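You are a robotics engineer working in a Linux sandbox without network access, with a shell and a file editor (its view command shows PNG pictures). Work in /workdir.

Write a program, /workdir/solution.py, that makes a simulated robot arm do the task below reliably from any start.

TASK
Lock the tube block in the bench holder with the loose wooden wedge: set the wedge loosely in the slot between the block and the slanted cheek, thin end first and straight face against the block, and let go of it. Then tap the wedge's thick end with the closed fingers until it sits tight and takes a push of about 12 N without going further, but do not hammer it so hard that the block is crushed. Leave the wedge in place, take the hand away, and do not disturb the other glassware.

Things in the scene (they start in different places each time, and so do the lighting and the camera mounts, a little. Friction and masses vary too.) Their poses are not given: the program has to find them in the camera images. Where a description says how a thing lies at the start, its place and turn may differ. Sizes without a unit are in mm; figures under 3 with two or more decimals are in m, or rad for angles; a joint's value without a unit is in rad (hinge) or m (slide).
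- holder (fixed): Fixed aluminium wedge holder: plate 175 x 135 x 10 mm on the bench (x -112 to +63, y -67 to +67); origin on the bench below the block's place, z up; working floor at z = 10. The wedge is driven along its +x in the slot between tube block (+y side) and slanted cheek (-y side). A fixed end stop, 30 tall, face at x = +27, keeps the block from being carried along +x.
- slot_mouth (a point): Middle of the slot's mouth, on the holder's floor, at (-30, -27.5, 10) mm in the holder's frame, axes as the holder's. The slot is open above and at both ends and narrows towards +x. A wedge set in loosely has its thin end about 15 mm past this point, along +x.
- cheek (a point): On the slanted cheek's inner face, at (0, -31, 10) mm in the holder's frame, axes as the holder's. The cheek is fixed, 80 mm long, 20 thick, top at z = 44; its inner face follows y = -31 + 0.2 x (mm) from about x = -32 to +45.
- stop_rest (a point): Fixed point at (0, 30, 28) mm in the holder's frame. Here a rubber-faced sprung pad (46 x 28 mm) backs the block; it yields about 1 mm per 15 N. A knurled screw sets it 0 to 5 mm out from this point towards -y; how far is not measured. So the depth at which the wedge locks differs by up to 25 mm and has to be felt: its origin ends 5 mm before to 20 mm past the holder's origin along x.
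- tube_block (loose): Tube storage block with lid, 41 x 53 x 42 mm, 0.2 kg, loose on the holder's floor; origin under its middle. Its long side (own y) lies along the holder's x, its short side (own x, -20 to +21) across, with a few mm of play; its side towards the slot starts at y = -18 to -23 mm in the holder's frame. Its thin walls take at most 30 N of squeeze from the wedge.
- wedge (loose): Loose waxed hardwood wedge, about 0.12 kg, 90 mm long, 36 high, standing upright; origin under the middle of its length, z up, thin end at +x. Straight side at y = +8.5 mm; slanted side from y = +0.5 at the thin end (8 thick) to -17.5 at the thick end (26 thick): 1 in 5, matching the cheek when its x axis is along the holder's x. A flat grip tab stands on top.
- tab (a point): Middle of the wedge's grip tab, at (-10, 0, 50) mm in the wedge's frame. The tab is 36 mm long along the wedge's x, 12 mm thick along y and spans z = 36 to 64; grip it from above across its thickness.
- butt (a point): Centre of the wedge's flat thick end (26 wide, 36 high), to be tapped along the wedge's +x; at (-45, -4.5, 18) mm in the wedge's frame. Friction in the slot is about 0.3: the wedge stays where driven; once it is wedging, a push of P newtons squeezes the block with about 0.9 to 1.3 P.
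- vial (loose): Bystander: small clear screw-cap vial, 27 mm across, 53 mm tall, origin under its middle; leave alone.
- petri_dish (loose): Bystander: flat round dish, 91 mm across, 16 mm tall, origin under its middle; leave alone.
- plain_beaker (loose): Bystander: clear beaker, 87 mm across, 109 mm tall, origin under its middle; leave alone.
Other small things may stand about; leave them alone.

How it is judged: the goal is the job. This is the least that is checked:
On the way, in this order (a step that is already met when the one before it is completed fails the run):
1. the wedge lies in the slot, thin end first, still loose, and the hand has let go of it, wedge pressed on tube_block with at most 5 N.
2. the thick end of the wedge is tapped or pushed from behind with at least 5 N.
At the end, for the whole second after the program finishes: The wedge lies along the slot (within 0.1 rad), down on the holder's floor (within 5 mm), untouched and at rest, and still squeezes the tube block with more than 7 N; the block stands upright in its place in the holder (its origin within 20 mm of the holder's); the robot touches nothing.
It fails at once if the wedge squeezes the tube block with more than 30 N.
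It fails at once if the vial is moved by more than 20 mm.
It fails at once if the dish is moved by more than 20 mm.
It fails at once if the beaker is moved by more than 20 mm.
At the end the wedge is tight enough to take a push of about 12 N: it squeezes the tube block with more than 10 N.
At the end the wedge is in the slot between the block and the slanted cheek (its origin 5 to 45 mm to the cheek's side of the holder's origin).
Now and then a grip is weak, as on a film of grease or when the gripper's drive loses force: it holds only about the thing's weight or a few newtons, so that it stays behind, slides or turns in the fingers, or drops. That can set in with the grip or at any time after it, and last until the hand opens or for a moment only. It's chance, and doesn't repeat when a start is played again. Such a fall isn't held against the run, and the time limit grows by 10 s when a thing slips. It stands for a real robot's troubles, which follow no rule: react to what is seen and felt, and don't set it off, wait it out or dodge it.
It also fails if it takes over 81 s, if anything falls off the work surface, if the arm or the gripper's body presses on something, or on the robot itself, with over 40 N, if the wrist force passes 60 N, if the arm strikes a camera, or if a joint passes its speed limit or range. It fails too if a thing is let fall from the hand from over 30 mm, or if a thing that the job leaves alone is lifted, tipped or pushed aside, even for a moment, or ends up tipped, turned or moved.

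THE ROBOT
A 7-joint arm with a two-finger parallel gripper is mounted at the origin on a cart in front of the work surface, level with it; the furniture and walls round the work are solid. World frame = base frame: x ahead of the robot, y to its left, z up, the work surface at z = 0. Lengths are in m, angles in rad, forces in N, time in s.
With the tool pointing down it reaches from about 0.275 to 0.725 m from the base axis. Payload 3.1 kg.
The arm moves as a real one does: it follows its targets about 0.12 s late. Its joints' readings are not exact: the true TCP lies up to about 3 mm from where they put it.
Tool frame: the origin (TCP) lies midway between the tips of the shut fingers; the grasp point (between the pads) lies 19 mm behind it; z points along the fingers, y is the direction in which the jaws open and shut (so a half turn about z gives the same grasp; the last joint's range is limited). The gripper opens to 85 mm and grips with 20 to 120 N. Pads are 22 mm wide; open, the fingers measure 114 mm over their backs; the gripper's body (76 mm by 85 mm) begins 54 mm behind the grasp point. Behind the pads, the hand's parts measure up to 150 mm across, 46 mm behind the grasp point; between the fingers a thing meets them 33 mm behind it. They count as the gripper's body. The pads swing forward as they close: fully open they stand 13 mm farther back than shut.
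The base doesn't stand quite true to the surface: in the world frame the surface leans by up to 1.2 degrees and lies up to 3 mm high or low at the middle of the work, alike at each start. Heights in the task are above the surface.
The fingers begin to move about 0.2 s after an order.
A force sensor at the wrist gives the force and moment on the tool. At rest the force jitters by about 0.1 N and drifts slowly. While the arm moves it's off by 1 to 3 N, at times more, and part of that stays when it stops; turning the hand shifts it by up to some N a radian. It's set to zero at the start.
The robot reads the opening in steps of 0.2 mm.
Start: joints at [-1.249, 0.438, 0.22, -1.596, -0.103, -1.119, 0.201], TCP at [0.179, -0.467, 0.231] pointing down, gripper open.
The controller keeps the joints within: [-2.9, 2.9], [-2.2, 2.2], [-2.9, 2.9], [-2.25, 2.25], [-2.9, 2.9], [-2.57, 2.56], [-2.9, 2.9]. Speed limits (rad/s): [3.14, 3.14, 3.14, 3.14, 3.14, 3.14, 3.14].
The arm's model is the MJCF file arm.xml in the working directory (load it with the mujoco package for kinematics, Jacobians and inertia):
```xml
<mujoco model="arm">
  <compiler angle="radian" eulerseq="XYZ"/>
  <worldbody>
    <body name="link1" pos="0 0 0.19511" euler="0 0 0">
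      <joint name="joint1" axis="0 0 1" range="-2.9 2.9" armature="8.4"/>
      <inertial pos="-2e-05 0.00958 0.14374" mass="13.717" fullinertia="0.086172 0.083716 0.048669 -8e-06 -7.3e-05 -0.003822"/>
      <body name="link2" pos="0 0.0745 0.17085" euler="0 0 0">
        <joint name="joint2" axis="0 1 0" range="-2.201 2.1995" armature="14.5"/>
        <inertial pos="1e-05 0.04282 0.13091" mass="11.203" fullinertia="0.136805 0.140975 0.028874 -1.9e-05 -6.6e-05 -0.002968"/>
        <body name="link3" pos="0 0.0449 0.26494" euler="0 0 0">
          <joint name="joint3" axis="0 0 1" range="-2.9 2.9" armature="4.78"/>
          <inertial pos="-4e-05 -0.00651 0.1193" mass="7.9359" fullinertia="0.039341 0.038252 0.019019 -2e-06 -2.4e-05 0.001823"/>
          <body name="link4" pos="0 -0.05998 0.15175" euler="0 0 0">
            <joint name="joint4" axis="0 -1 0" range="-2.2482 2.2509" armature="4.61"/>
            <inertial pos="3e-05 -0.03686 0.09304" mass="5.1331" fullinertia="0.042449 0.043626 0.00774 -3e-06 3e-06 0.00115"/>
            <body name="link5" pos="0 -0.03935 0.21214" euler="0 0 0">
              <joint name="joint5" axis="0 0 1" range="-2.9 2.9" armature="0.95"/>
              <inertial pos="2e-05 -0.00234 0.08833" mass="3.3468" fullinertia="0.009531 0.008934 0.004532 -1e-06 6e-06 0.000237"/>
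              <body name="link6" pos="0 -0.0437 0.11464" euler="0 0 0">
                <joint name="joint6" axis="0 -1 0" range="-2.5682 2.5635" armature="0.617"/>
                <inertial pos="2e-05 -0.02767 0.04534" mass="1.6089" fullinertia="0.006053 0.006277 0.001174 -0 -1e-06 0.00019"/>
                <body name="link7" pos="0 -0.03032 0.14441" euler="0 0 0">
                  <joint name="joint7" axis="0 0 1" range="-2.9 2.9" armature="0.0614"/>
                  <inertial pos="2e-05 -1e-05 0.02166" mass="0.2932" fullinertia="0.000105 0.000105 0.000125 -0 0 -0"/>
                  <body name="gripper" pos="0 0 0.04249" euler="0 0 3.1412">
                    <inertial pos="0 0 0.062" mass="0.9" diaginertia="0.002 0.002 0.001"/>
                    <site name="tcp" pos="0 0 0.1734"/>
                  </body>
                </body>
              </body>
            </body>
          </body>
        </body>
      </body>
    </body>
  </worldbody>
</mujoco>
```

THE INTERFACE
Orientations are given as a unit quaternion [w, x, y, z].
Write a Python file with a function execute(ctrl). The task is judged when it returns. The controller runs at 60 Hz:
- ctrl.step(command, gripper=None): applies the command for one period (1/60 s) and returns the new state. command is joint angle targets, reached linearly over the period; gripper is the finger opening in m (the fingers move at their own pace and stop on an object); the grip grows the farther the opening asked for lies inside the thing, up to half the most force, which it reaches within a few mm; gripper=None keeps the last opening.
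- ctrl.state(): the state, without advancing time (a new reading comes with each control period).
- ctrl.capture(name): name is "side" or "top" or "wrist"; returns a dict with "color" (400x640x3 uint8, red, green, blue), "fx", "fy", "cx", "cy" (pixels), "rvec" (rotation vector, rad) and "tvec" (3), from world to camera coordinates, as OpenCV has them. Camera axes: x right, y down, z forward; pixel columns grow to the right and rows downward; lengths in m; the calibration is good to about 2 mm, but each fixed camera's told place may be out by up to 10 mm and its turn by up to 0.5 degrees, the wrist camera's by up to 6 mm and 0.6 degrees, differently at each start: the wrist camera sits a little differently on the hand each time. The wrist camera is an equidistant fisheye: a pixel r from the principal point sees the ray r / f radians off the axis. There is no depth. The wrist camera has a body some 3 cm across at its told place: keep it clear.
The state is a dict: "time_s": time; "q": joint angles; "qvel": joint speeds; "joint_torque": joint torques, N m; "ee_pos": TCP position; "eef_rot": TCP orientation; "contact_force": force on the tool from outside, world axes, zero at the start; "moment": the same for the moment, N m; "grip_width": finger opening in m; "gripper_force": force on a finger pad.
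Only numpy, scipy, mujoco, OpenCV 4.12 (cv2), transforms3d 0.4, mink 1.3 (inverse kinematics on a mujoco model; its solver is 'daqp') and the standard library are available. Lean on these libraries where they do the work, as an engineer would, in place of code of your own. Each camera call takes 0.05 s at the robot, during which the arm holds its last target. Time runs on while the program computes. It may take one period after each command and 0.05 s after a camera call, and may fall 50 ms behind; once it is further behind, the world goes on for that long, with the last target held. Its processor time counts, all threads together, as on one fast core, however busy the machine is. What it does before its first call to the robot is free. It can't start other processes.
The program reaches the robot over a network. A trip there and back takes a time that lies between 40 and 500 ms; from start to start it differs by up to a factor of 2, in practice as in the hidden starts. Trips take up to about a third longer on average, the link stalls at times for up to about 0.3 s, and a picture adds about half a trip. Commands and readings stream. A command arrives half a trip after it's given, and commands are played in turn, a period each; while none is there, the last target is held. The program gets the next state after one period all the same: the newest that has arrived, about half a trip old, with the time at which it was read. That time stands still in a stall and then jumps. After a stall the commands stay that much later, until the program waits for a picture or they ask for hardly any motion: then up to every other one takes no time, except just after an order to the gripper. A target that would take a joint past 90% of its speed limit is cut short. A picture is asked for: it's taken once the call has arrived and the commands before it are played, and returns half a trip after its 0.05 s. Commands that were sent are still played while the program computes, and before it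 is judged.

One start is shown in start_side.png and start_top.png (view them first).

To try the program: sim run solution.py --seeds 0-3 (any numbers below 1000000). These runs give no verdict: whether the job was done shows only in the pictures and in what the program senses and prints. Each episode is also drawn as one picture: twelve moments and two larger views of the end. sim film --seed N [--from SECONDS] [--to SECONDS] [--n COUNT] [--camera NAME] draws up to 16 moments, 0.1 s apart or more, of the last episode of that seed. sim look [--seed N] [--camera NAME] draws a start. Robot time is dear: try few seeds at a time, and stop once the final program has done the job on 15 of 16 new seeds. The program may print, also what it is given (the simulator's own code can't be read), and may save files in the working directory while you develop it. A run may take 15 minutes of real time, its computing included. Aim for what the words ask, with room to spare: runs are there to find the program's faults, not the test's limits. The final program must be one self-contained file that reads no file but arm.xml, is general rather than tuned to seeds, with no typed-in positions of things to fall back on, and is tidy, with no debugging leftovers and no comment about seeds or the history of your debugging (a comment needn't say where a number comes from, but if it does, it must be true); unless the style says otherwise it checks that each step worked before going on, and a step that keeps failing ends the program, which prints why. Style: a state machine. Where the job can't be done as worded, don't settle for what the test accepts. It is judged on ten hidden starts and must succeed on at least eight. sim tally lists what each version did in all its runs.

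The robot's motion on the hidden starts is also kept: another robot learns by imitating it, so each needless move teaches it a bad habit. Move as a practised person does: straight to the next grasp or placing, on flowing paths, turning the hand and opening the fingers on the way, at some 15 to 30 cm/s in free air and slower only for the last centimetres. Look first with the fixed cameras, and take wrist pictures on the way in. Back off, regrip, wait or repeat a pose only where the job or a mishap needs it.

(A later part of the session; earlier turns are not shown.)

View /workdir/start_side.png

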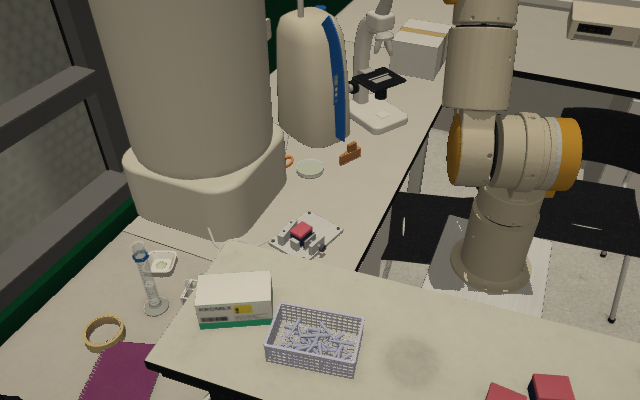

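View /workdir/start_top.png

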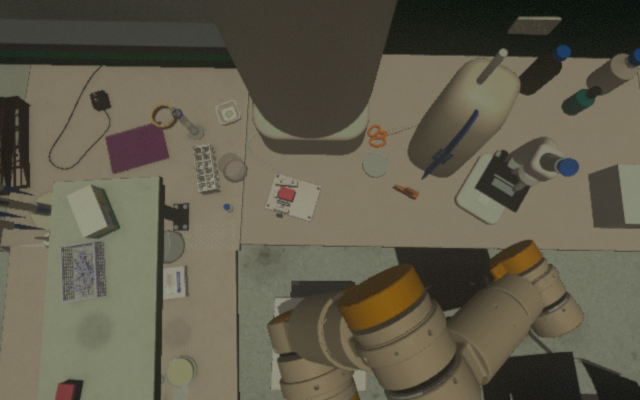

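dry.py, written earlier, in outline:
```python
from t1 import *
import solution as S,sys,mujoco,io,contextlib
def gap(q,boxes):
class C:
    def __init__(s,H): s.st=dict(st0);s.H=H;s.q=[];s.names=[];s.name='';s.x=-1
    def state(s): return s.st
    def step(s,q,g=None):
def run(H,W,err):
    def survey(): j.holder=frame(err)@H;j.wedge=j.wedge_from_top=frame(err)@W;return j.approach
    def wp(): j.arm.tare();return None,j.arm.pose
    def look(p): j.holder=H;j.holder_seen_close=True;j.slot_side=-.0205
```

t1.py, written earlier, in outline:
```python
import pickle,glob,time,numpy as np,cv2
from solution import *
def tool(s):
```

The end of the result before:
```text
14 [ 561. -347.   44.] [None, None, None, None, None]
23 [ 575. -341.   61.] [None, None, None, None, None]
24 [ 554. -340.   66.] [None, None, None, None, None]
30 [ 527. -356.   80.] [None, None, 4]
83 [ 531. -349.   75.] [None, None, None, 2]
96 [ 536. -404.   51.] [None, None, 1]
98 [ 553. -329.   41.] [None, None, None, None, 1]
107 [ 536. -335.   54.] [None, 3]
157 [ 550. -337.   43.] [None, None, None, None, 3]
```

```bash
cd /workdir && export OMP_NUM_THREADS=1; cat > t12.py <<'E'
from dry import *
import dry
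R_=pickle.load(open('data/poses.pkl','rb'));rng=np.random.default_rng(0)
for s,(H,W) in enumerate(R_):
    e=np.r_[rng.normal(0,.007,2),0]
    if np.hypot(W[0,3]-.57,W[1,3]+.37)>.13: continue
    H=frame((-.003,0,-.003))@H;W=frame((-.003,0,-.001))@W
    o=dry.run(H,W,e);c=o[-1].ctrl
    G=np.array([gap(q,[STRIP])[0] for q in c.q[::3]]);N=np.array(c.names[::3])
    if G.min()<0 or o[5]>2 or o[0]!='ok': print(s,o[0],show(W)[[0,1,5]].round(),{str(n):round(G[N==n].min()*1e3,1) for n in('approach','grasp','carry')},round(o[5],2))
E
python t12.py
```

```text
14 ok [ 561. -347.   44.] {'approach': np.float64(-5.7), 'grasp': np.float64(-5.9), 'carry': np.float64(-5.9)} 1.09
23 ok [ 575. -341.   61.] {'approach': np.float64(-6.0), 'grasp': np.float64(-6.0), 'carry': np.float64(-6.0)} 1.05
24 ok [ 554. -340.   66.] {'approach': np.float64(-5.9), 'grasp': np.float64(-6.0), 'carry': np.float64(-5.8)} 1.24
30 ok [ 527. -356.   80.] {'approach': np.float64(-1.6), 'grasp': np.float64(-5.2), 'carry': np.float64(-5.7)} 1.51
44 ok [ 556. -309.   66.] {'approach': np.float64(-1.9), 'grasp': np.float64(3.3), 'carry': np.float64(11.3)} 1.23
46 ok [ 519. -353.   71.] {'approach': np.float64(19.8), 'grasp': np.float64(-3.8), 'carry': np.float64(7.1)} 1.64
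57 ok [ 505. -398.   70.] {'approach': np.float64(22.1), 'grasp': np.float64(15.7), 'carry': np.float64(-3.6)} 1.48
81 ok [ 513. -417.   84.] {'approach': np.float64(31.7), 'grasp': np.float64(19.6), 'carry': np.float64(-5.3)} 1.54
83 ok [ 531. -349.   75.] {'approach': np.float64(-3.6), 'grasp': np.float64(-5.3), 'carry': np.float64(-3.7)} 1.5
89 ok [ 556. -313.   99.] {'approach': np.float64(-3.1), 'grasp': np.float64(2.2), 'carry': np.float64(8.6)} 1.41
96 ok [ 536. -404.   51.] {'approach': np.float64(1.0), 'grasp': np.float64(-5.0), 'carry': np.float64(-5.6)} 1.33
98 ok [ 553. -329.   41.] {'approach': np.float64(-1.0), 'grasp': np.float64(-5.7), 'carry': np.float64(-5.8)} 1.07
102 ok [ 514. -399.   60.] {'approach': np.float64(11.2), 'grasp': np.float64(7.8), 'carry': np.float64(-1.4)} 1.45
107 ok [ 536. -335.   54.] {'approach': np.float64(-5.5), 'grasp': np.float64(-5.7), 'carry': np.float64(-5.6)} 1.24
129 ok [ 509. -375.  101.] {'approach': np.float64(7.5), 'grasp': np.float64(7.3), 'carry': np.float64(7.3)} 2.33
157 ok [ 550. -337.   43.] {'approach': np.float64(-5.3), 'grasp': np.float64(-6.0), 'carry': np.float64(-5.4)} 1.2
```

```bash
cd /workdir && cat t8.py | head -30; ls pics | head -20; ls pics | wc -l
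```

```bash
cd /workdir && export OMP_NUM_THREADS=1; sim run solution.py --seeds 1000-1003 | grep -v ' s  [a-z_]*$'
```

```text
from t1 import *
import solution
c=pickle.load(open('data/p0_1_981.pkl','rb'))['top']
sift=cv2.SIFT_create(contrastThreshold=0.02)
g=lambda im:cv2.equalizeHist(cv2.cvtColor(im,cv2.COLOR_RGB2GRAY))
mask=np.zeros((400,640),'u1');mask[60:250]=1
k0,d0=sift.detectAndCompute(g(c['color']),mask)
import os
if not os.path.exists('data/tops.pkl'):
  shots=[];P0=Picture(c)
  for s in range(160):
    im=cv2.imread(f'looks/top_{s}.png')[...,::-1].copy();k,dd=sift.detectAndCompute(g(im),None)
    ms=[a for a,b in cv2.BFMatcher().knnMatch(d0,dd,2) if a.distance<.75*b.distance]
    Hm,_=cv2.estimateAffinePartial2D(np.float32([k0[m.queryIdx].pt for m in ms]),np.float32([k[m.trainIdx].pt for m in ms]),ransacReprojThreshold=2)
    uv=box(np.linspace(200,500,4),np.linspace(120,250,4),(1,));X=P0.at_height(uv[:,:2],0)
    K=np.array([[c['fx'],0,c['cx']],[0,c['fy'],c['cy']],[0,0,1]]);_,rv,tv=cv2.solvePnP(X,uv@Hm.T,K,None,np.array(c['rvec']).copy(),np.array(c['tvec']).copy(),True)
    shots.append(dict(c,color=im,rvec=rv.ravel(),tvec=tv.ravel()))
  pickle.dump(shots,open('data/tops.pkl','wb'))
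res=[];fw=solution.fit_wedge
for s,shot in enumerate(pickle.load(open('data/tops.pkl','rb'))):
    ms=[]
    def f(*a,**k): o=fw(*a,**k);ms.append(round(float(o[1]),2));return o
    solution.fit_wedge=f
    P=Picture(shot);H=find_holder(P);W=find_wedge(P,lambda p:[(p,(.02,.02,0,0,0,.35))],1.2);res.append((H,W))
    if H is None or W is None or len(ms)!=2 or min(ms)>.55 or max(ms)<1.45*min(ms) or abs(wrap(heading(W)-heading(H)))>.9: print(s,show(H),show(W),ms)
pickle.dump(res,open('data/poses.pkl','wb'))
A=np.array([np.r_[show(H)[[0,1,5]],show(W)[[0,1,5]]] for H,W in res if H is not None and W is not None]);print(len(A),A.min(0),A.max(0))
a.png
b.png
c.png
film_10_3.png
film_11_4.png
film_12_3.png
film_13_3.png
film_14_3.png
film_15_3.png
film_21_0.png
film_21_14.png
film_21_28.png
film_21_31.png
film_21_55.png
film_27_1.png
film_27_11.png
film_27_2.png
film_27_6.png
film_27_8.png
film_27_9.png
44
```

```text
seed 1000: ran (18.97 s, 0.09 s of it while the program computed)
  peaks (forces smoothed over 0.04 s; joint_speed as a share of its limit): {'wrist_N': 16.21, 'joint_speed': 0.4}
  printed:
     12.0 s  the wedge bit with 8.2 N
     13.2 s  tapped with 10.8 N; the wedge went 1.7 mm further
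     14.3 s  tapped with 12.8 N; the wedge went 1.3 mm further
     15.5 s  tapped with 14.8 N; the wedge went 0.9 mm further
     16.6 s  tapped with 14.2 N; the wedge went 0.3 mm further
     17.6 s  locked, with the wedge's origin +19 mm along the slot
seed 1001: ran (20.44 s, 0.08 s of it while the program computed)
  peaks (forces smoothed over 0.04 s; joint_speed as a share of its limit): {'wrist_N': 16.71, 'joint_speed': 0.47}
  printed:
     12.5 s  the wedge bit with 7.4 N
     13.7 s  tapped with 10.4 N; the wedge went 1.7 mm further
     14.9 s  tapped with 13.6 N; the wedge went 2.0 mm further
     16.0 s  tapped with 14.3 N; the wedge went 0.9 mm further
     17.0 s  tapped with 11.8 N; the wedge went 0.0 mm further
     18.1 s  tapped with 13.9 N; the wedge went 0.2 mm further
     19.1 s  locked, with the wedge's origin +6 mm along the slot
seed 1002: ran (19.22 s, 0.09 s of it while the program computed)
  peaks (forces smoothed over 0.04 s; joint_speed as a share of its limit): {'wrist_N': 14.76, 'joint_speed': 0.41}
  printed:
     12.3 s  the wedge bit with 7.1 N
     13.5 s  tapped with 9.1 N; the wedge went 2.0 mm further
     14.7 s  tapped with 11.7 N; the wedge went 1.9 mm further
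     15.8 s  tapped with 14.4 N; the wedge went 1.3 mm further
     16.9 s  tapped with 13.8 N; the wedge went 0.0 mm further
     17.9 s  locked, with the wedge's origin +16 mm along the slot
seed 1003: ran (17.26 s, 0.09 s of it while the program computed)
  peaks (forces smoothed over 0.04 s; joint_speed as a share of its limit): {'wrist_N': 17.76, 'joint_speed': 0.33}
  printed:
     11.5 s  the wedge bit with 7.5 N
     12.7 s  tapped with 10.8 N; the wedge went 1.6 mm further
     13.8 s  tapped with 14.9 N; the wedge went 2.0 mm further
     14.9 s  tapped with 13.7 N; the wedge went 0.3 mm further
     15.9 s  locked, with the wedge's origin +5 mm along the slot
seed 1000 drawn, picture: /workdir/pics/film_49_1000.png
seed 1001 drawn, picture: /workdir/pics/film_49_1001.png
seed 1002 drawn, picture: /workdir/pics/film_49_1002.png
seed 1003 drawn, picture: /workdir/pics/film_49_1003.png
4 run
```

```bash
cd /workdir && export OMP_NUM_THREADS=1; cat > t13.py <<'E'
from t1 import *
shots=pickle.load(open('data/tops.pkl','rb'));R_=pickle.load(open('data/poses.pkl','rb'))
xs=np.arange(.8,.25,-.001);ys=np.arange(.5,-.55,-.001)
Y,X=np.meshgrid(ys,xs);P3=np.stack([X,Y,0*X],-1);S=[]
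for sh in shots:
    P=Picture(sh);g=P.sample(P.pixels(P3));g=cv2.GaussianBlur(np.log(g+5),(0,0),1.5);gy,gx=np.gradient(g);S.append(np.hypot(gx,gy))
S=np.array(S);D=np.clip(np.percentile(S,98,axis=0)-cv2.dilate(np.median(S,0),np.ones((9,9))),0,.05)*5000
im=cv2.cvtColor(D.astype('u1'),cv2.COLOR_GRAY2BGR)
px=lambda p:(int((.5-p[1])*1000),int((.8-p[0])*1000))
for H,W in R_:
    cv2.line(im,px(W[:3,3]),px(apply(H,(0,-.027,0))),(0,120,255),1);cv2.circle(im,px(H[:3,3]),2,(0,0,255),-1)
cv2.imwrite('pics/a.png',im)
ims=[cv2.imread(f'pics/film_49_{s}.png')[675:] for s in range(1000,1004)]
cv2.imwrite('pics/b.png',np.vstack([np.hstack([i[:,:600] for i in ims[:2]]),np.hstack([i[:,:600] for i in ims[2:]])]))
E
python t13.py
```

View /workdir/pics/a.png

View /workdir/pics/b.png

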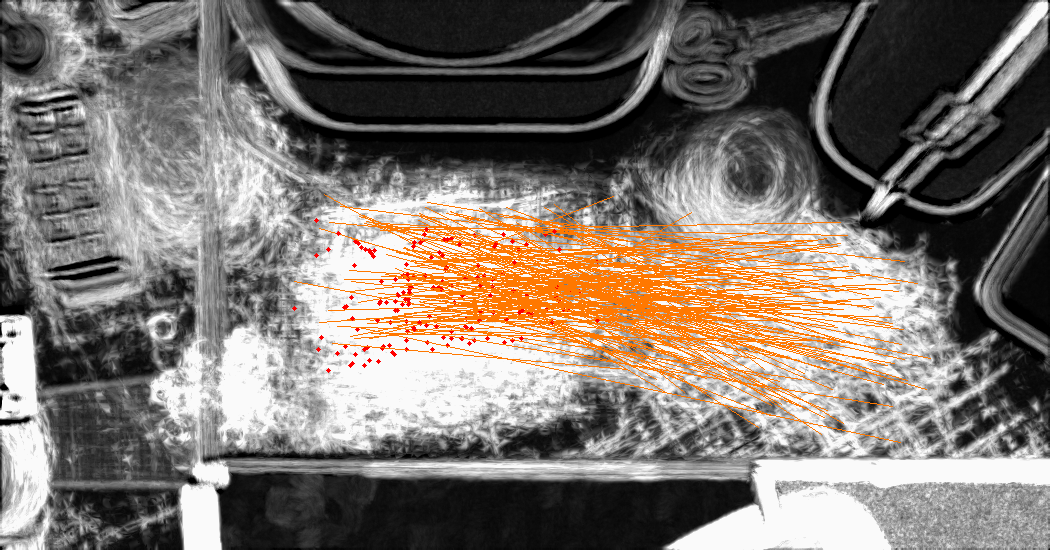

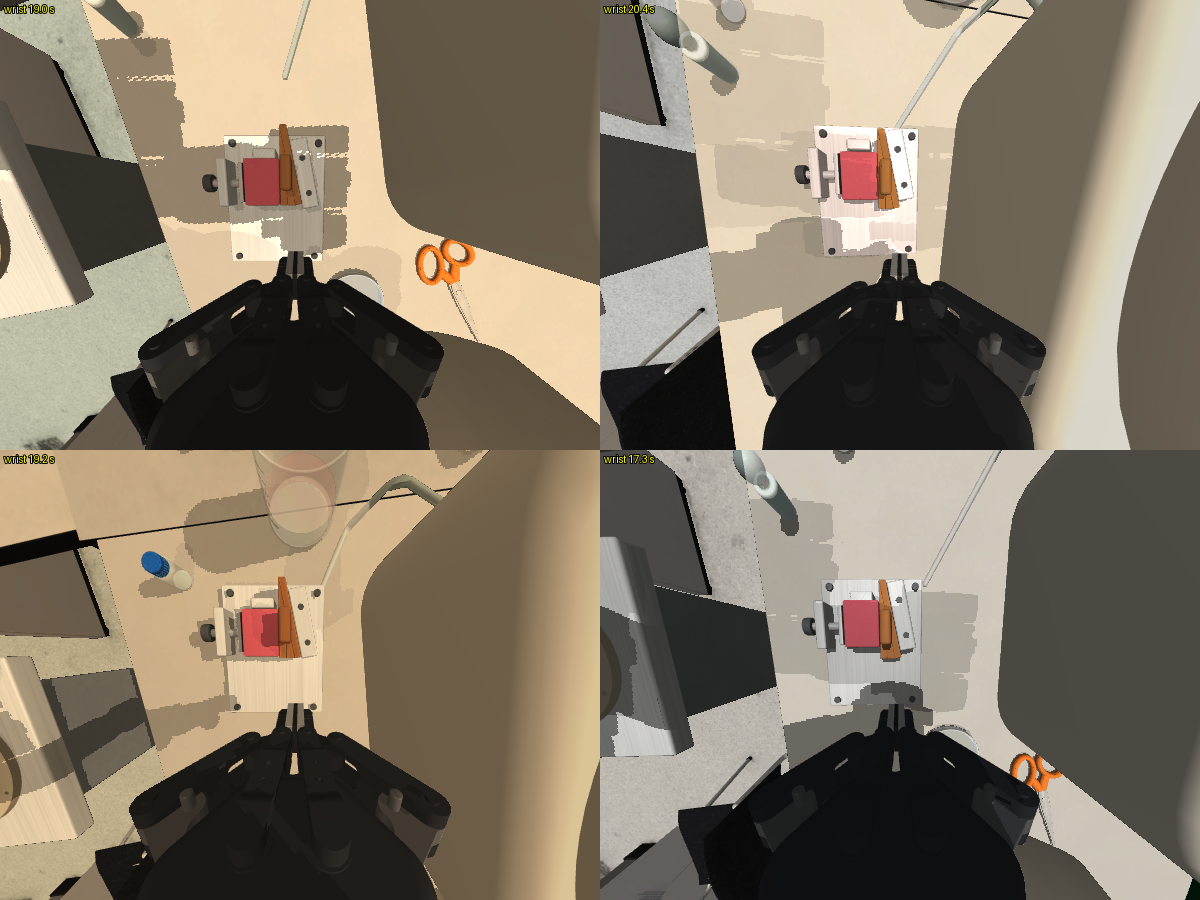

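```bash
cd /workdir && export OMP_NUM_THREADS=1; sim run solution.py --seeds 1004-1007 | grep -v ' s  tap$'
```

```text
seed 1004: ran (18.18 s, 0.07 s of it while the program computed)
  peaks (forces smoothed over 0.04 s; joint_speed as a share of its limit): {'wrist_N': 16.79, 'joint_speed': 0.43}
  printed:
      0.0 s  survey
      0.3 s  approach
      2.4 s  grasp
      3.6 s  carry
      4.9 s  inspect
      5.2 s  set_down
      6.6 s  line_up
      7.6 s  drive
     12.4 s  the wedge bit with 8.8 N
     13.6 s  tapped with 12.3 N; the wedge went 2.0 mm further
     14.8 s  tapped with 13.8 N; the wedge went 1.3 mm further
     15.8 s  tapped with 13.6 N; the wedge went 0.3 mm further
     15.8 s  withdraw
     16.8 s  locked, with the wedge's origin +23 mm along the slot
seed 1005: ran (17.0 s, 0.16 s of it while the program computed)
  peaks (forces smoothed over 0.04 s; joint_speed as a share of its limit): {'wrist_N': 18.43, 'joint_speed': 0.38}
  printed:
      0.0 s  survey
      0.2 s  approach
      2.5 s  grasp
      3.6 s  carry
      5.3 s  inspect
      5.5 s  set_down
      7.0 s  line_up
      7.9 s  drive
     11.4 s  the wedge bit with 7.5 N
     12.6 s  tapped with 10.8 N; the wedge went 1.8 mm further
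     13.7 s  tapped with 14.2 N; the wedge went 1.8 mm further
     14.7 s  tapped with 13.1 N; the wedge went 0.3 mm further
     14.7 s  withdraw
     15.7 s  locked, with the wedge's origin +6 mm along the slot
seed 1006: ran (18.34 s, 0.1 s of it while the program computed)
  peaks (forces smoothed over 0.04 s; joint_speed as a share of its limit): {'wrist_N': 14.8, 'joint_speed': 0.42}
  printed:
      0.0 s  survey
      0.3 s  approach
      2.9 s  grasp
      4.1 s  carry
      5.5 s  inspect
      5.7 s  set_down
      7.1 s  line_up
      8.1 s  drive
     12.6 s  the wedge bit with 7.6 N
     13.8 s  tapped with 10.3 N; the wedge went 1.9 mm further
     15.0 s  tapped with 14.3 N; the wedge went 2.2 mm further
     16.0 s  tapped with 12.8 N; the wedge went 0.0 mm further
     16.0 s  withdraw
     17.0 s  locked, with the wedge's origin +21 mm along the slot
seed 1007: ran (19.12 s, 0.08 s of it while the program computed)
  peaks (forces smoothed over 0.04 s; joint_speed as a share of its limit): {'wrist_N': 20.84, 'joint_speed': 0.47}
  printed:
      0.0 s  survey
      0.4 s  approach
      3.3 s  grasp
      4.5 s  carry
      6.9 s  inspect
      7.2 s  set_down
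      8.6 s  line_up
      9.6 s  drive
     13.2 s  the wedge bit with 10.1 N
     14.4 s  tapped with 13.0 N; the wedge went 2.3 mm further
     15.6 s  tapped with 14.4 N; the wedge went 0.9 mm further
     16.6 s  tapped with 13.9 N; the wedge went 0.0 mm further
     16.6 s  withdraw
     17.8 s  locked, with the wedge's origin +3 mm along the slot
seed 1004 drawn, picture: /workdir/pics/film_53_1004.png
seed 1005 drawn, picture: /workdir/pics/film_53_1005.png
seed 1006 drawn, picture: /workdir/pics/film_53_1006.png
seed 1007 drawn, picture: /workdir/pics/film_53_1007.png
4 run
```

```bash
cd /workdir && export OMP_NUM_THREADS=1; sim run solution.py --seeds 1008-1011 | grep -v ' s  tap$'
```

```text
seed 1008: ran (17.62 s, 0.08 s of it while the program computed)
  peaks (forces smoothed over 0.04 s; joint_speed as a share of its limit): {'wrist_N': 17.34, 'joint_speed': 0.36}
  printed:
      0.0 s  survey
      0.3 s  approach
      2.5 s  grasp
      3.7 s  carry
      5.4 s  inspect
      5.6 s  set_down
      7.0 s  line_up
      8.0 s  drive
     12.0 s  the wedge bit with 7.7 N
     13.1 s  tapped with 10.9 N; the wedge went 2.0 mm further
     14.3 s  tapped with 14.5 N; the wedge went 1.8 mm further
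     15.3 s  tapped with 13.7 N; the wedge went 0.0 mm further
     15.3 s  withdraw
     16.3 s  locked, with the wedge's origin +13 mm along the slot
seed 1009: ran (16.82 s, 0.12 s of it while the program computed)
  peaks (forces smoothed over 0.04 s; joint_speed as a share of its limit): {'wrist_N': 15.68, 'joint_speed': 0.41}
  printed:
      0.0 s  survey
      0.2 s  approach
      2.2 s  grasp
      3.4 s  carry
      5.3 s  inspect
      5.5 s  set_down
      6.9 s  line_up
      7.8 s  drive
     11.2 s  the wedge bit with 7.3 N
     12.3 s  tapped with 10.3 N; the wedge went 1.9 mm further
     13.5 s  tapped with 15.5 N; the wedge went 2.3 mm further
     14.5 s  tapped with 13.6 N; the wedge went 0.0 mm further
     14.5 s  withdraw
     15.5 s  locked, with the wedge's origin +5 mm along the slot
seed 1010: ran (20.93 s, 0.07 s of it while the program computed)
  peaks (forces smoothed over 0.04 s; joint_speed as a share of its limit): {'wrist_N': 14.85, 'joint_speed': 0.49}
  printed:
      0.0 s  survey
      0.3 s  approach
      3.0 s  grasp
      4.2 s  carry
      6.6 s  inspect
      6.9 s  set_down
      8.3 s  line_up
      9.2 s  drive
     13.9 s  the wedge bit with 7.4 N
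     15.2 s  tapped with 10.1 N; the wedge went 1.7 mm further
     16.4 s  tapped with 13.7 N; the wedge went 2.2 mm further
     17.5 s  tapped with 14.3 N; the wedge went 0.6 mm further
     18.6 s  tapped with 12.5 N; the wedge went 0.0 mm further
     18.6 s  withdraw
     19.6 s  locked, with the wedge's origin +23 mm along the slot
seed 1011: ran (18.46 s, 0.07 s of it while the program computed)
  peaks (forces smoothed over 0.04 s; joint_speed as a share of its limit): {'wrist_N': 15.45, 'joint_speed': 0.39}
  printed:
      0.0 s  survey
      0.2 s  approach
      2.8 s  grasp
      3.9 s  carry
      5.4 s  inspect
      5.6 s  set_down
      7.0 s  line_up
      8.0 s  drive
     11.8 s  the wedge bit with 7.2 N
     13.0 s  tapped with 12.1 N; the wedge went 2.6 mm further
     14.1 s  tapped with 12.9 N; the wedge went 1.3 mm further
     15.1 s  tapped with 14.1 N; the wedge went 0.3 mm further
     16.2 s  tapped with 12.8 N; the wedge went 0.0 mm further
     16.2 s  withdraw
     17.1 s  locked, with the wedge's origin +11 mm along the slot
seed 1008 drawn, picture: /workdir/pics/film_57_1008.png
seed 1009 drawn, picture: /workdir/pics/film_57_1009.png
seed 1010 drawn, picture: /workdir/pics/film_57_1010.png
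seed 1011 drawn, picture: /workdir/pics/film_57_1011.png
4 run
```

```bash
cd /workdir && export OMP_NUM_THREADS=1; sim run solution.py --seeds 1012-1015 | grep -v ' s  tap$'
```

```text
seed 1012: ran (17.85 s, 0.07 s of it while the program computed)
  peaks (forces smoothed over 0.04 s; joint_speed as a share of its limit): {'wrist_N': 18.11, 'joint_speed': 0.34}
  printed:
      0.0 s  survey
      0.3 s  approach
      3.0 s  grasp
      4.1 s  carry
      5.4 s  inspect
      5.6 s  set_down
      7.0 s  line_up
      8.0 s  drive
     12.2 s  the wedge bit with 7.6 N
     13.3 s  tapped with 10.4 N; the wedge went 1.9 mm further
     14.5 s  tapped with 14.1 N; the wedge went 2.2 mm further
     15.5 s  tapped with 13.5 N; the wedge went 0.0 mm further
     15.5 s  withdraw
     16.5 s  locked, with the wedge's origin +16 mm along the slot
seed 1013: ran (18.32 s, 0.07 s of it while the program computed)
  peaks (forces smoothed over 0.04 s; joint_speed as a share of its limit): {'wrist_N': 15.71, 'joint_speed': 0.29}
  printed:
      0.0 s  survey
      0.4 s  approach
      3.1 s  grasp
      4.3 s  carry
      5.4 s  inspect
      5.7 s  set_down
      7.1 s  line_up
      8.1 s  drive
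     11.2 s  the wedge bit with 8.0 N
     12.4 s  tapped with 10.6 N; the wedge went 1.7 mm further
     13.7 s  tapped with 13.1 N; the wedge went 1.6 mm further
     14.8 s  tapped with 15.1 N; the wedge went 1.2 mm further
     15.9 s  tapped with 14.5 N; the wedge went 0.2 mm further
     15.9 s  withdraw
     17.0 s  locked, with the wedge's origin -0 mm along the slot
seed 1014: ran (17.46 s, 0.11 s of it while the program computed)
  peaks (forces smoothed over 0.04 s; joint_speed as a share of its limit): {'wrist_N': 14.21, 'joint_speed': 0.47}
  printed:
      0.0 s  survey
      0.2 s  approach
      2.5 s  grasp
      3.7 s  carry
      5.3 s  inspect
      5.5 s  set_down
      6.8 s  line_up
      7.8 s  drive
     11.9 s  the wedge bit with 7.2 N
     13.0 s  tapped with 11.7 N; the wedge went 1.9 mm further
     14.2 s  tapped with 13.9 N; the wedge went 1.4 mm further
     15.2 s  tapped with 12.7 N; the wedge went 0.1 mm further
     15.2 s  withdraw
     16.1 s  locked, with the wedge's origin +14 mm along the slot
seed 1015: ran (17.22 s, 0.07 s of it while the program computed)
  peaks (forces smoothed over 0.04 s; joint_speed as a share of its limit): {'wrist_N': 15.62, 'joint_speed': 0.32}
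  printed:
      0.0 s  survey
      0.3 s  approach
      2.9 s  grasp
      4.1 s  carry
      5.7 s  inspect
      5.9 s  set_down
      7.3 s  line_up
      8.3 s  drive
     11.4 s  the wedge bit with 7.8 N
     12.6 s  tapped with 10.4 N; the wedge went 2.0 mm further
     13.8 s  tapped with 14.6 N; the wedge went 2.3 mm further
     14.9 s  tapped with 13.4 N; the wedge went 0.0 mm further
     14.9 s  withdraw
     15.9 s  locked, with the wedge's origin +0 mm along the slot
seed 1012 drawn, picture: /workdir/pics/film_61_1012.png
seed 1013 drawn, picture: /workdir/pics/film_61_1013.png
seed 1014 drawn, picture: /workdir/pics/film_61_1014.png
seed 1015 drawn, picture: /workdir/pics/film_61_1015.png
4 run
```

```bash
cd /workdir && python - <<'E'
import cv2,glob,numpy as np
F=[cv2.imread(glob.glob(f'pics/film_*_{s}.png')[0]) for s in range(1000,1016)]
T=[]
for s,f in zip(range(1000,1016),F):
    t=cv2.resize(f[675+90:675+290,190:390],(320,320),interpolation=cv2.INTER_CUBIC);cv2.putText(t,str(s),(4,18),0,.6,(0,0,255),2);T.append(t)
cv2.imwrite('pics/a.png',np.vstack([np.hstack(T[i:i+4]) for i in range(0,16,4)]))
T=[]
for s,f in zip(range(1000,1016),F):
    a,b=f[60:190,50:230],f[450+60:450+190,950:1130]
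    t=cv2.resize(np.hstack([a,b]),None,fx=1.35,fy=1.35,interpolation=cv2.INTER_CUBIC);cv2.putText(t,str(s),(4,18),0,.6,(0,0,255),2);T.append(t)
T+=[0*T[0]]*2
cv2.imwrite('pics/b.png',np.vstack([np.hstack(T[i:i+3]) for i in range(0,18,3)]))
E
sim tally | tail -30; python -m pyflakes solution.py 2>&1 | head; grep -n -i 'seed\|debug\|todo' solution.py; awk 'length>115' solution.py | wc -l
```

View /workdir/pics/a.png

View /workdir/pics/b.png

```text
versions 1-3: 10 runs
version 4, probe2.py: 1 runs, on seeds 4; peak wrist force 14 N, highest fall 0 mm, largest shift of a thing to be left alone 0 mm
version 5, dev.py: 1 runs, on seeds 3; peak wrist force 19 N, highest fall 0 mm, largest shift of a thing to be left alone 0 mm
version 6, dev.py: 1 runs, on seeds 3; peak wrist force 13 N, highest fall 0 mm, largest shift of a thing to be left alone 0 mm
version 7, dev.py: 1 runs, on seeds 3; peak wrist force 33 N, highest fall 0 mm, largest shift of a thing to be left alone 0 mm
version 8, dev.py: 7 runs, on seeds 0,3,14,20,28,31,55; peak wrist force 32 N, highest fall 0 mm, largest shift of a thing to be left alone 0 mm
version 9, dev.py: 6 runs, on seeds 1-2,6,8-9,11; peak wrist force 49 N, highest fall 16 mm, largest shift of a thing to be left alone 0 mm
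version 10, dev.py: 6 runs, on seeds 14,20,23,73,96,114; peak wrist force 19 N, highest fall 0 mm, largest shift of a thing to be left alone 0 mm
version 11, dev.py: 2 runs, on seeds 3,10; peak wrist force 28 N, highest fall 0 mm, largest shift of a thing to be left alone 0 mm
version 12, dev.py: 5 runs, on seeds 23,50,73,81,96; peak wrist force 17 N, highest fall 0 mm, largest shift of a thing to be left alone 0 mm
version 13, solution.py: 2 runs, on seeds 2-3; peak wrist force 16 N, highest fall 0 mm, largest shift of a thing to be left alone 0 mm
version 14, dev.py: 3 runs, on seeds 1,6,8; peak wrist force 34 N, highest fall 20 mm, largest shift of a thing to be left alone 0 mm
version 15, solution.py as it stands: 16 runs, on seeds 1000-1015; peak wrist force 21 N, highest fall 0 mm, largest shift of a thing to be left alone 0 mm
0
```

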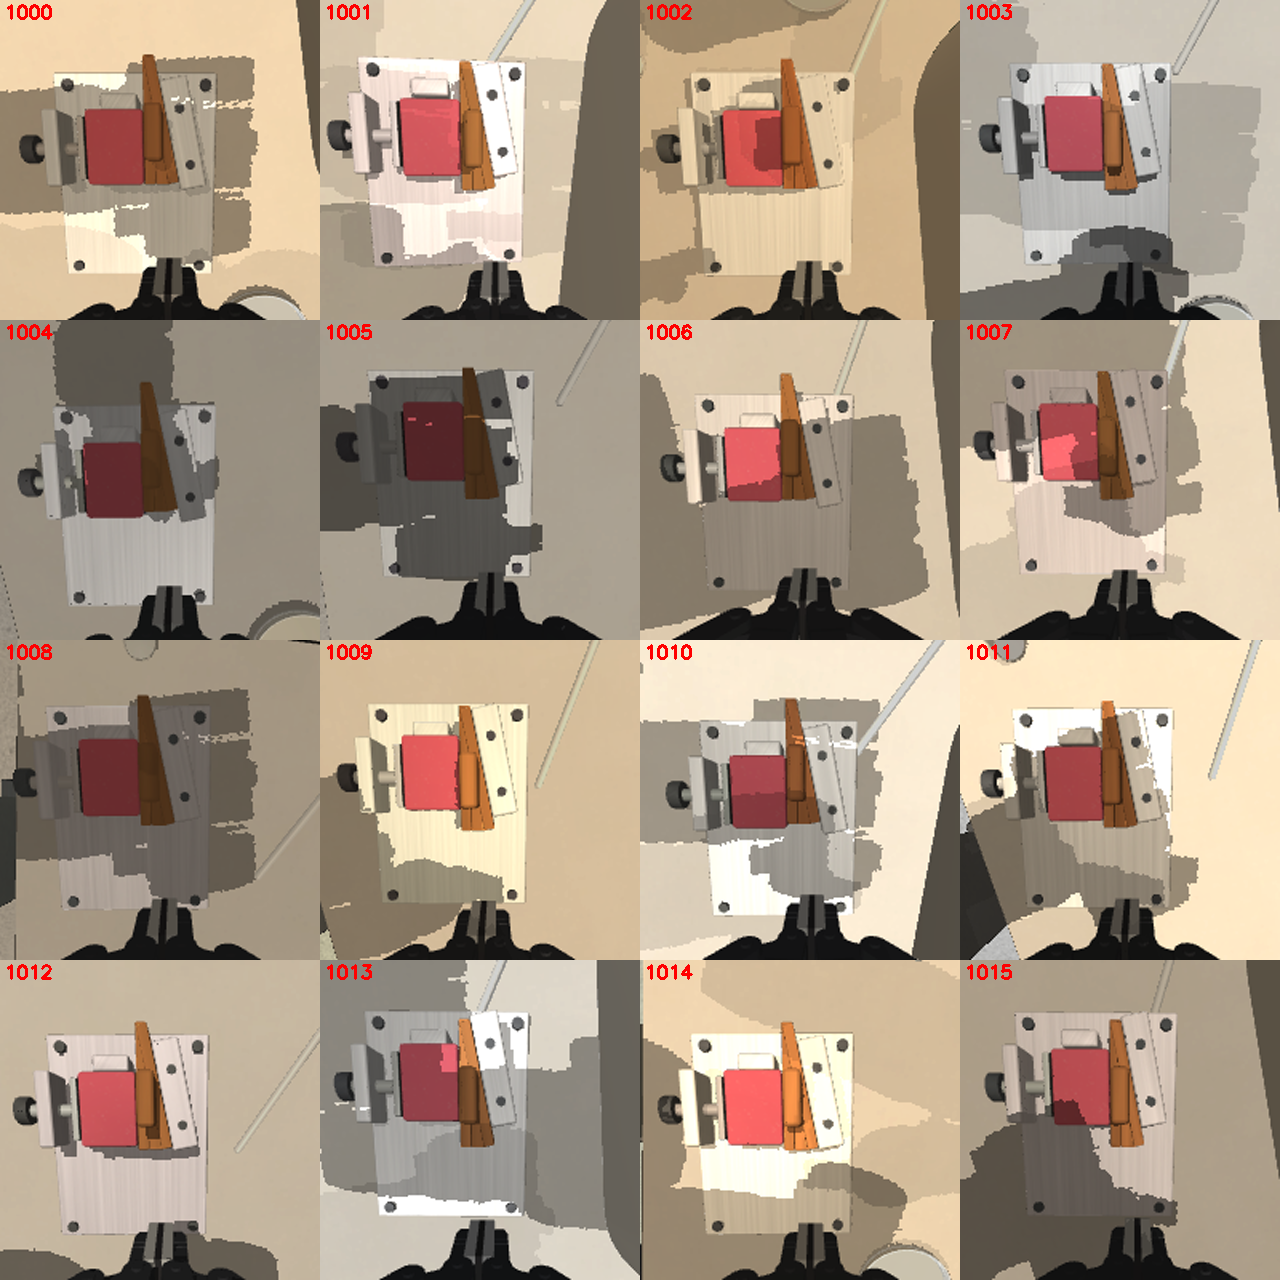

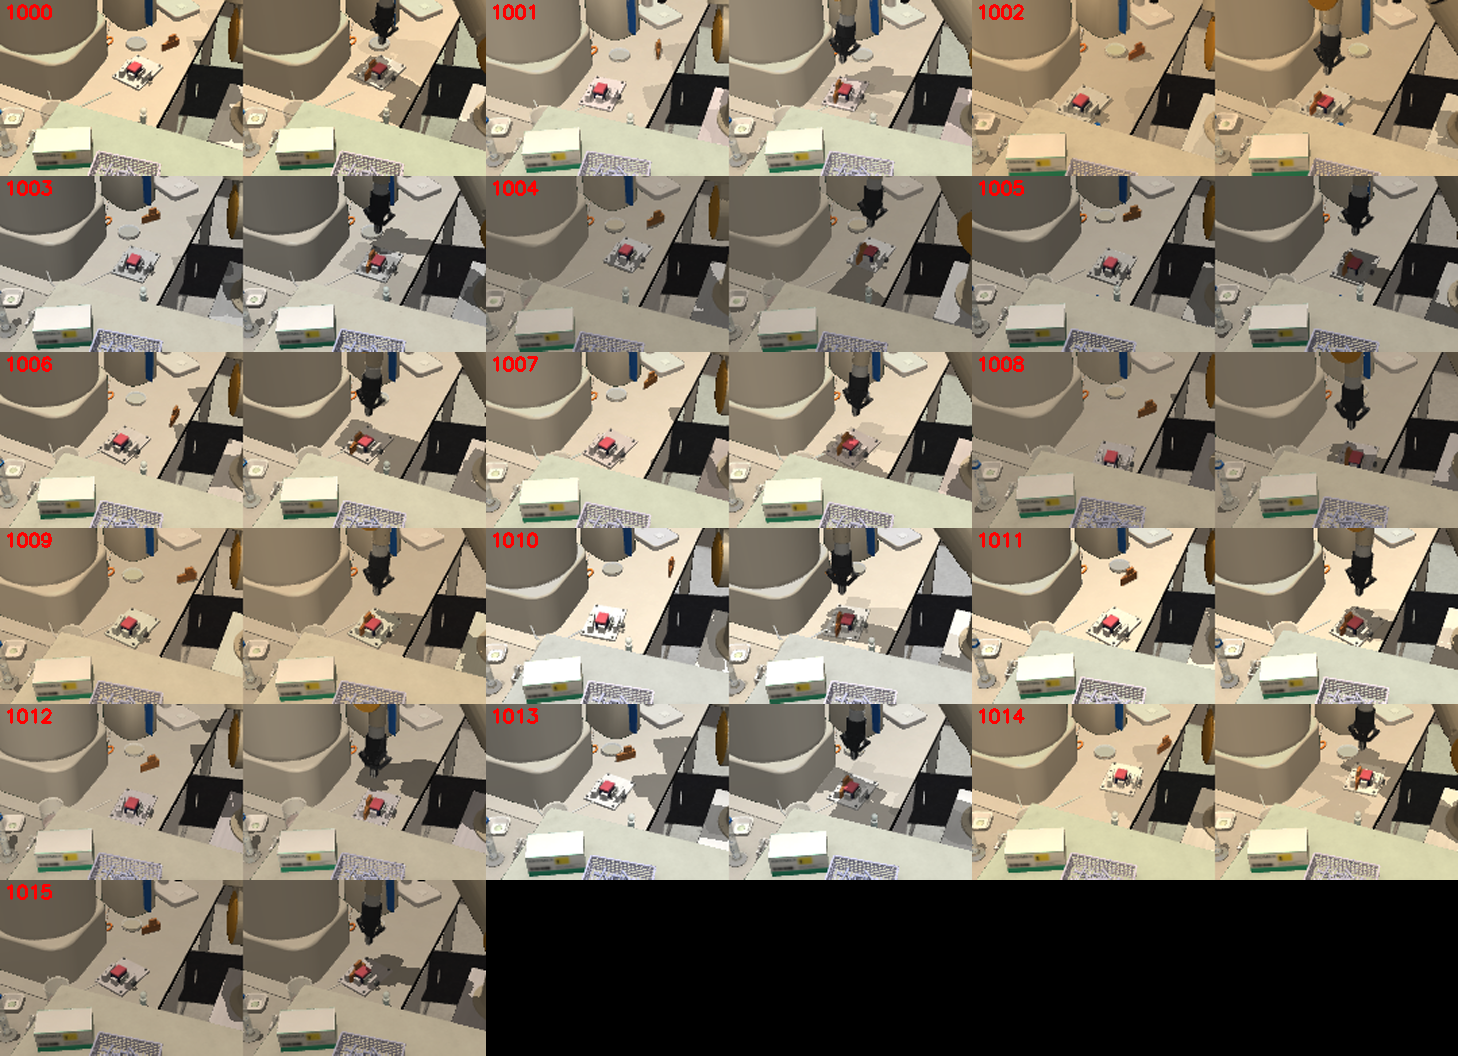

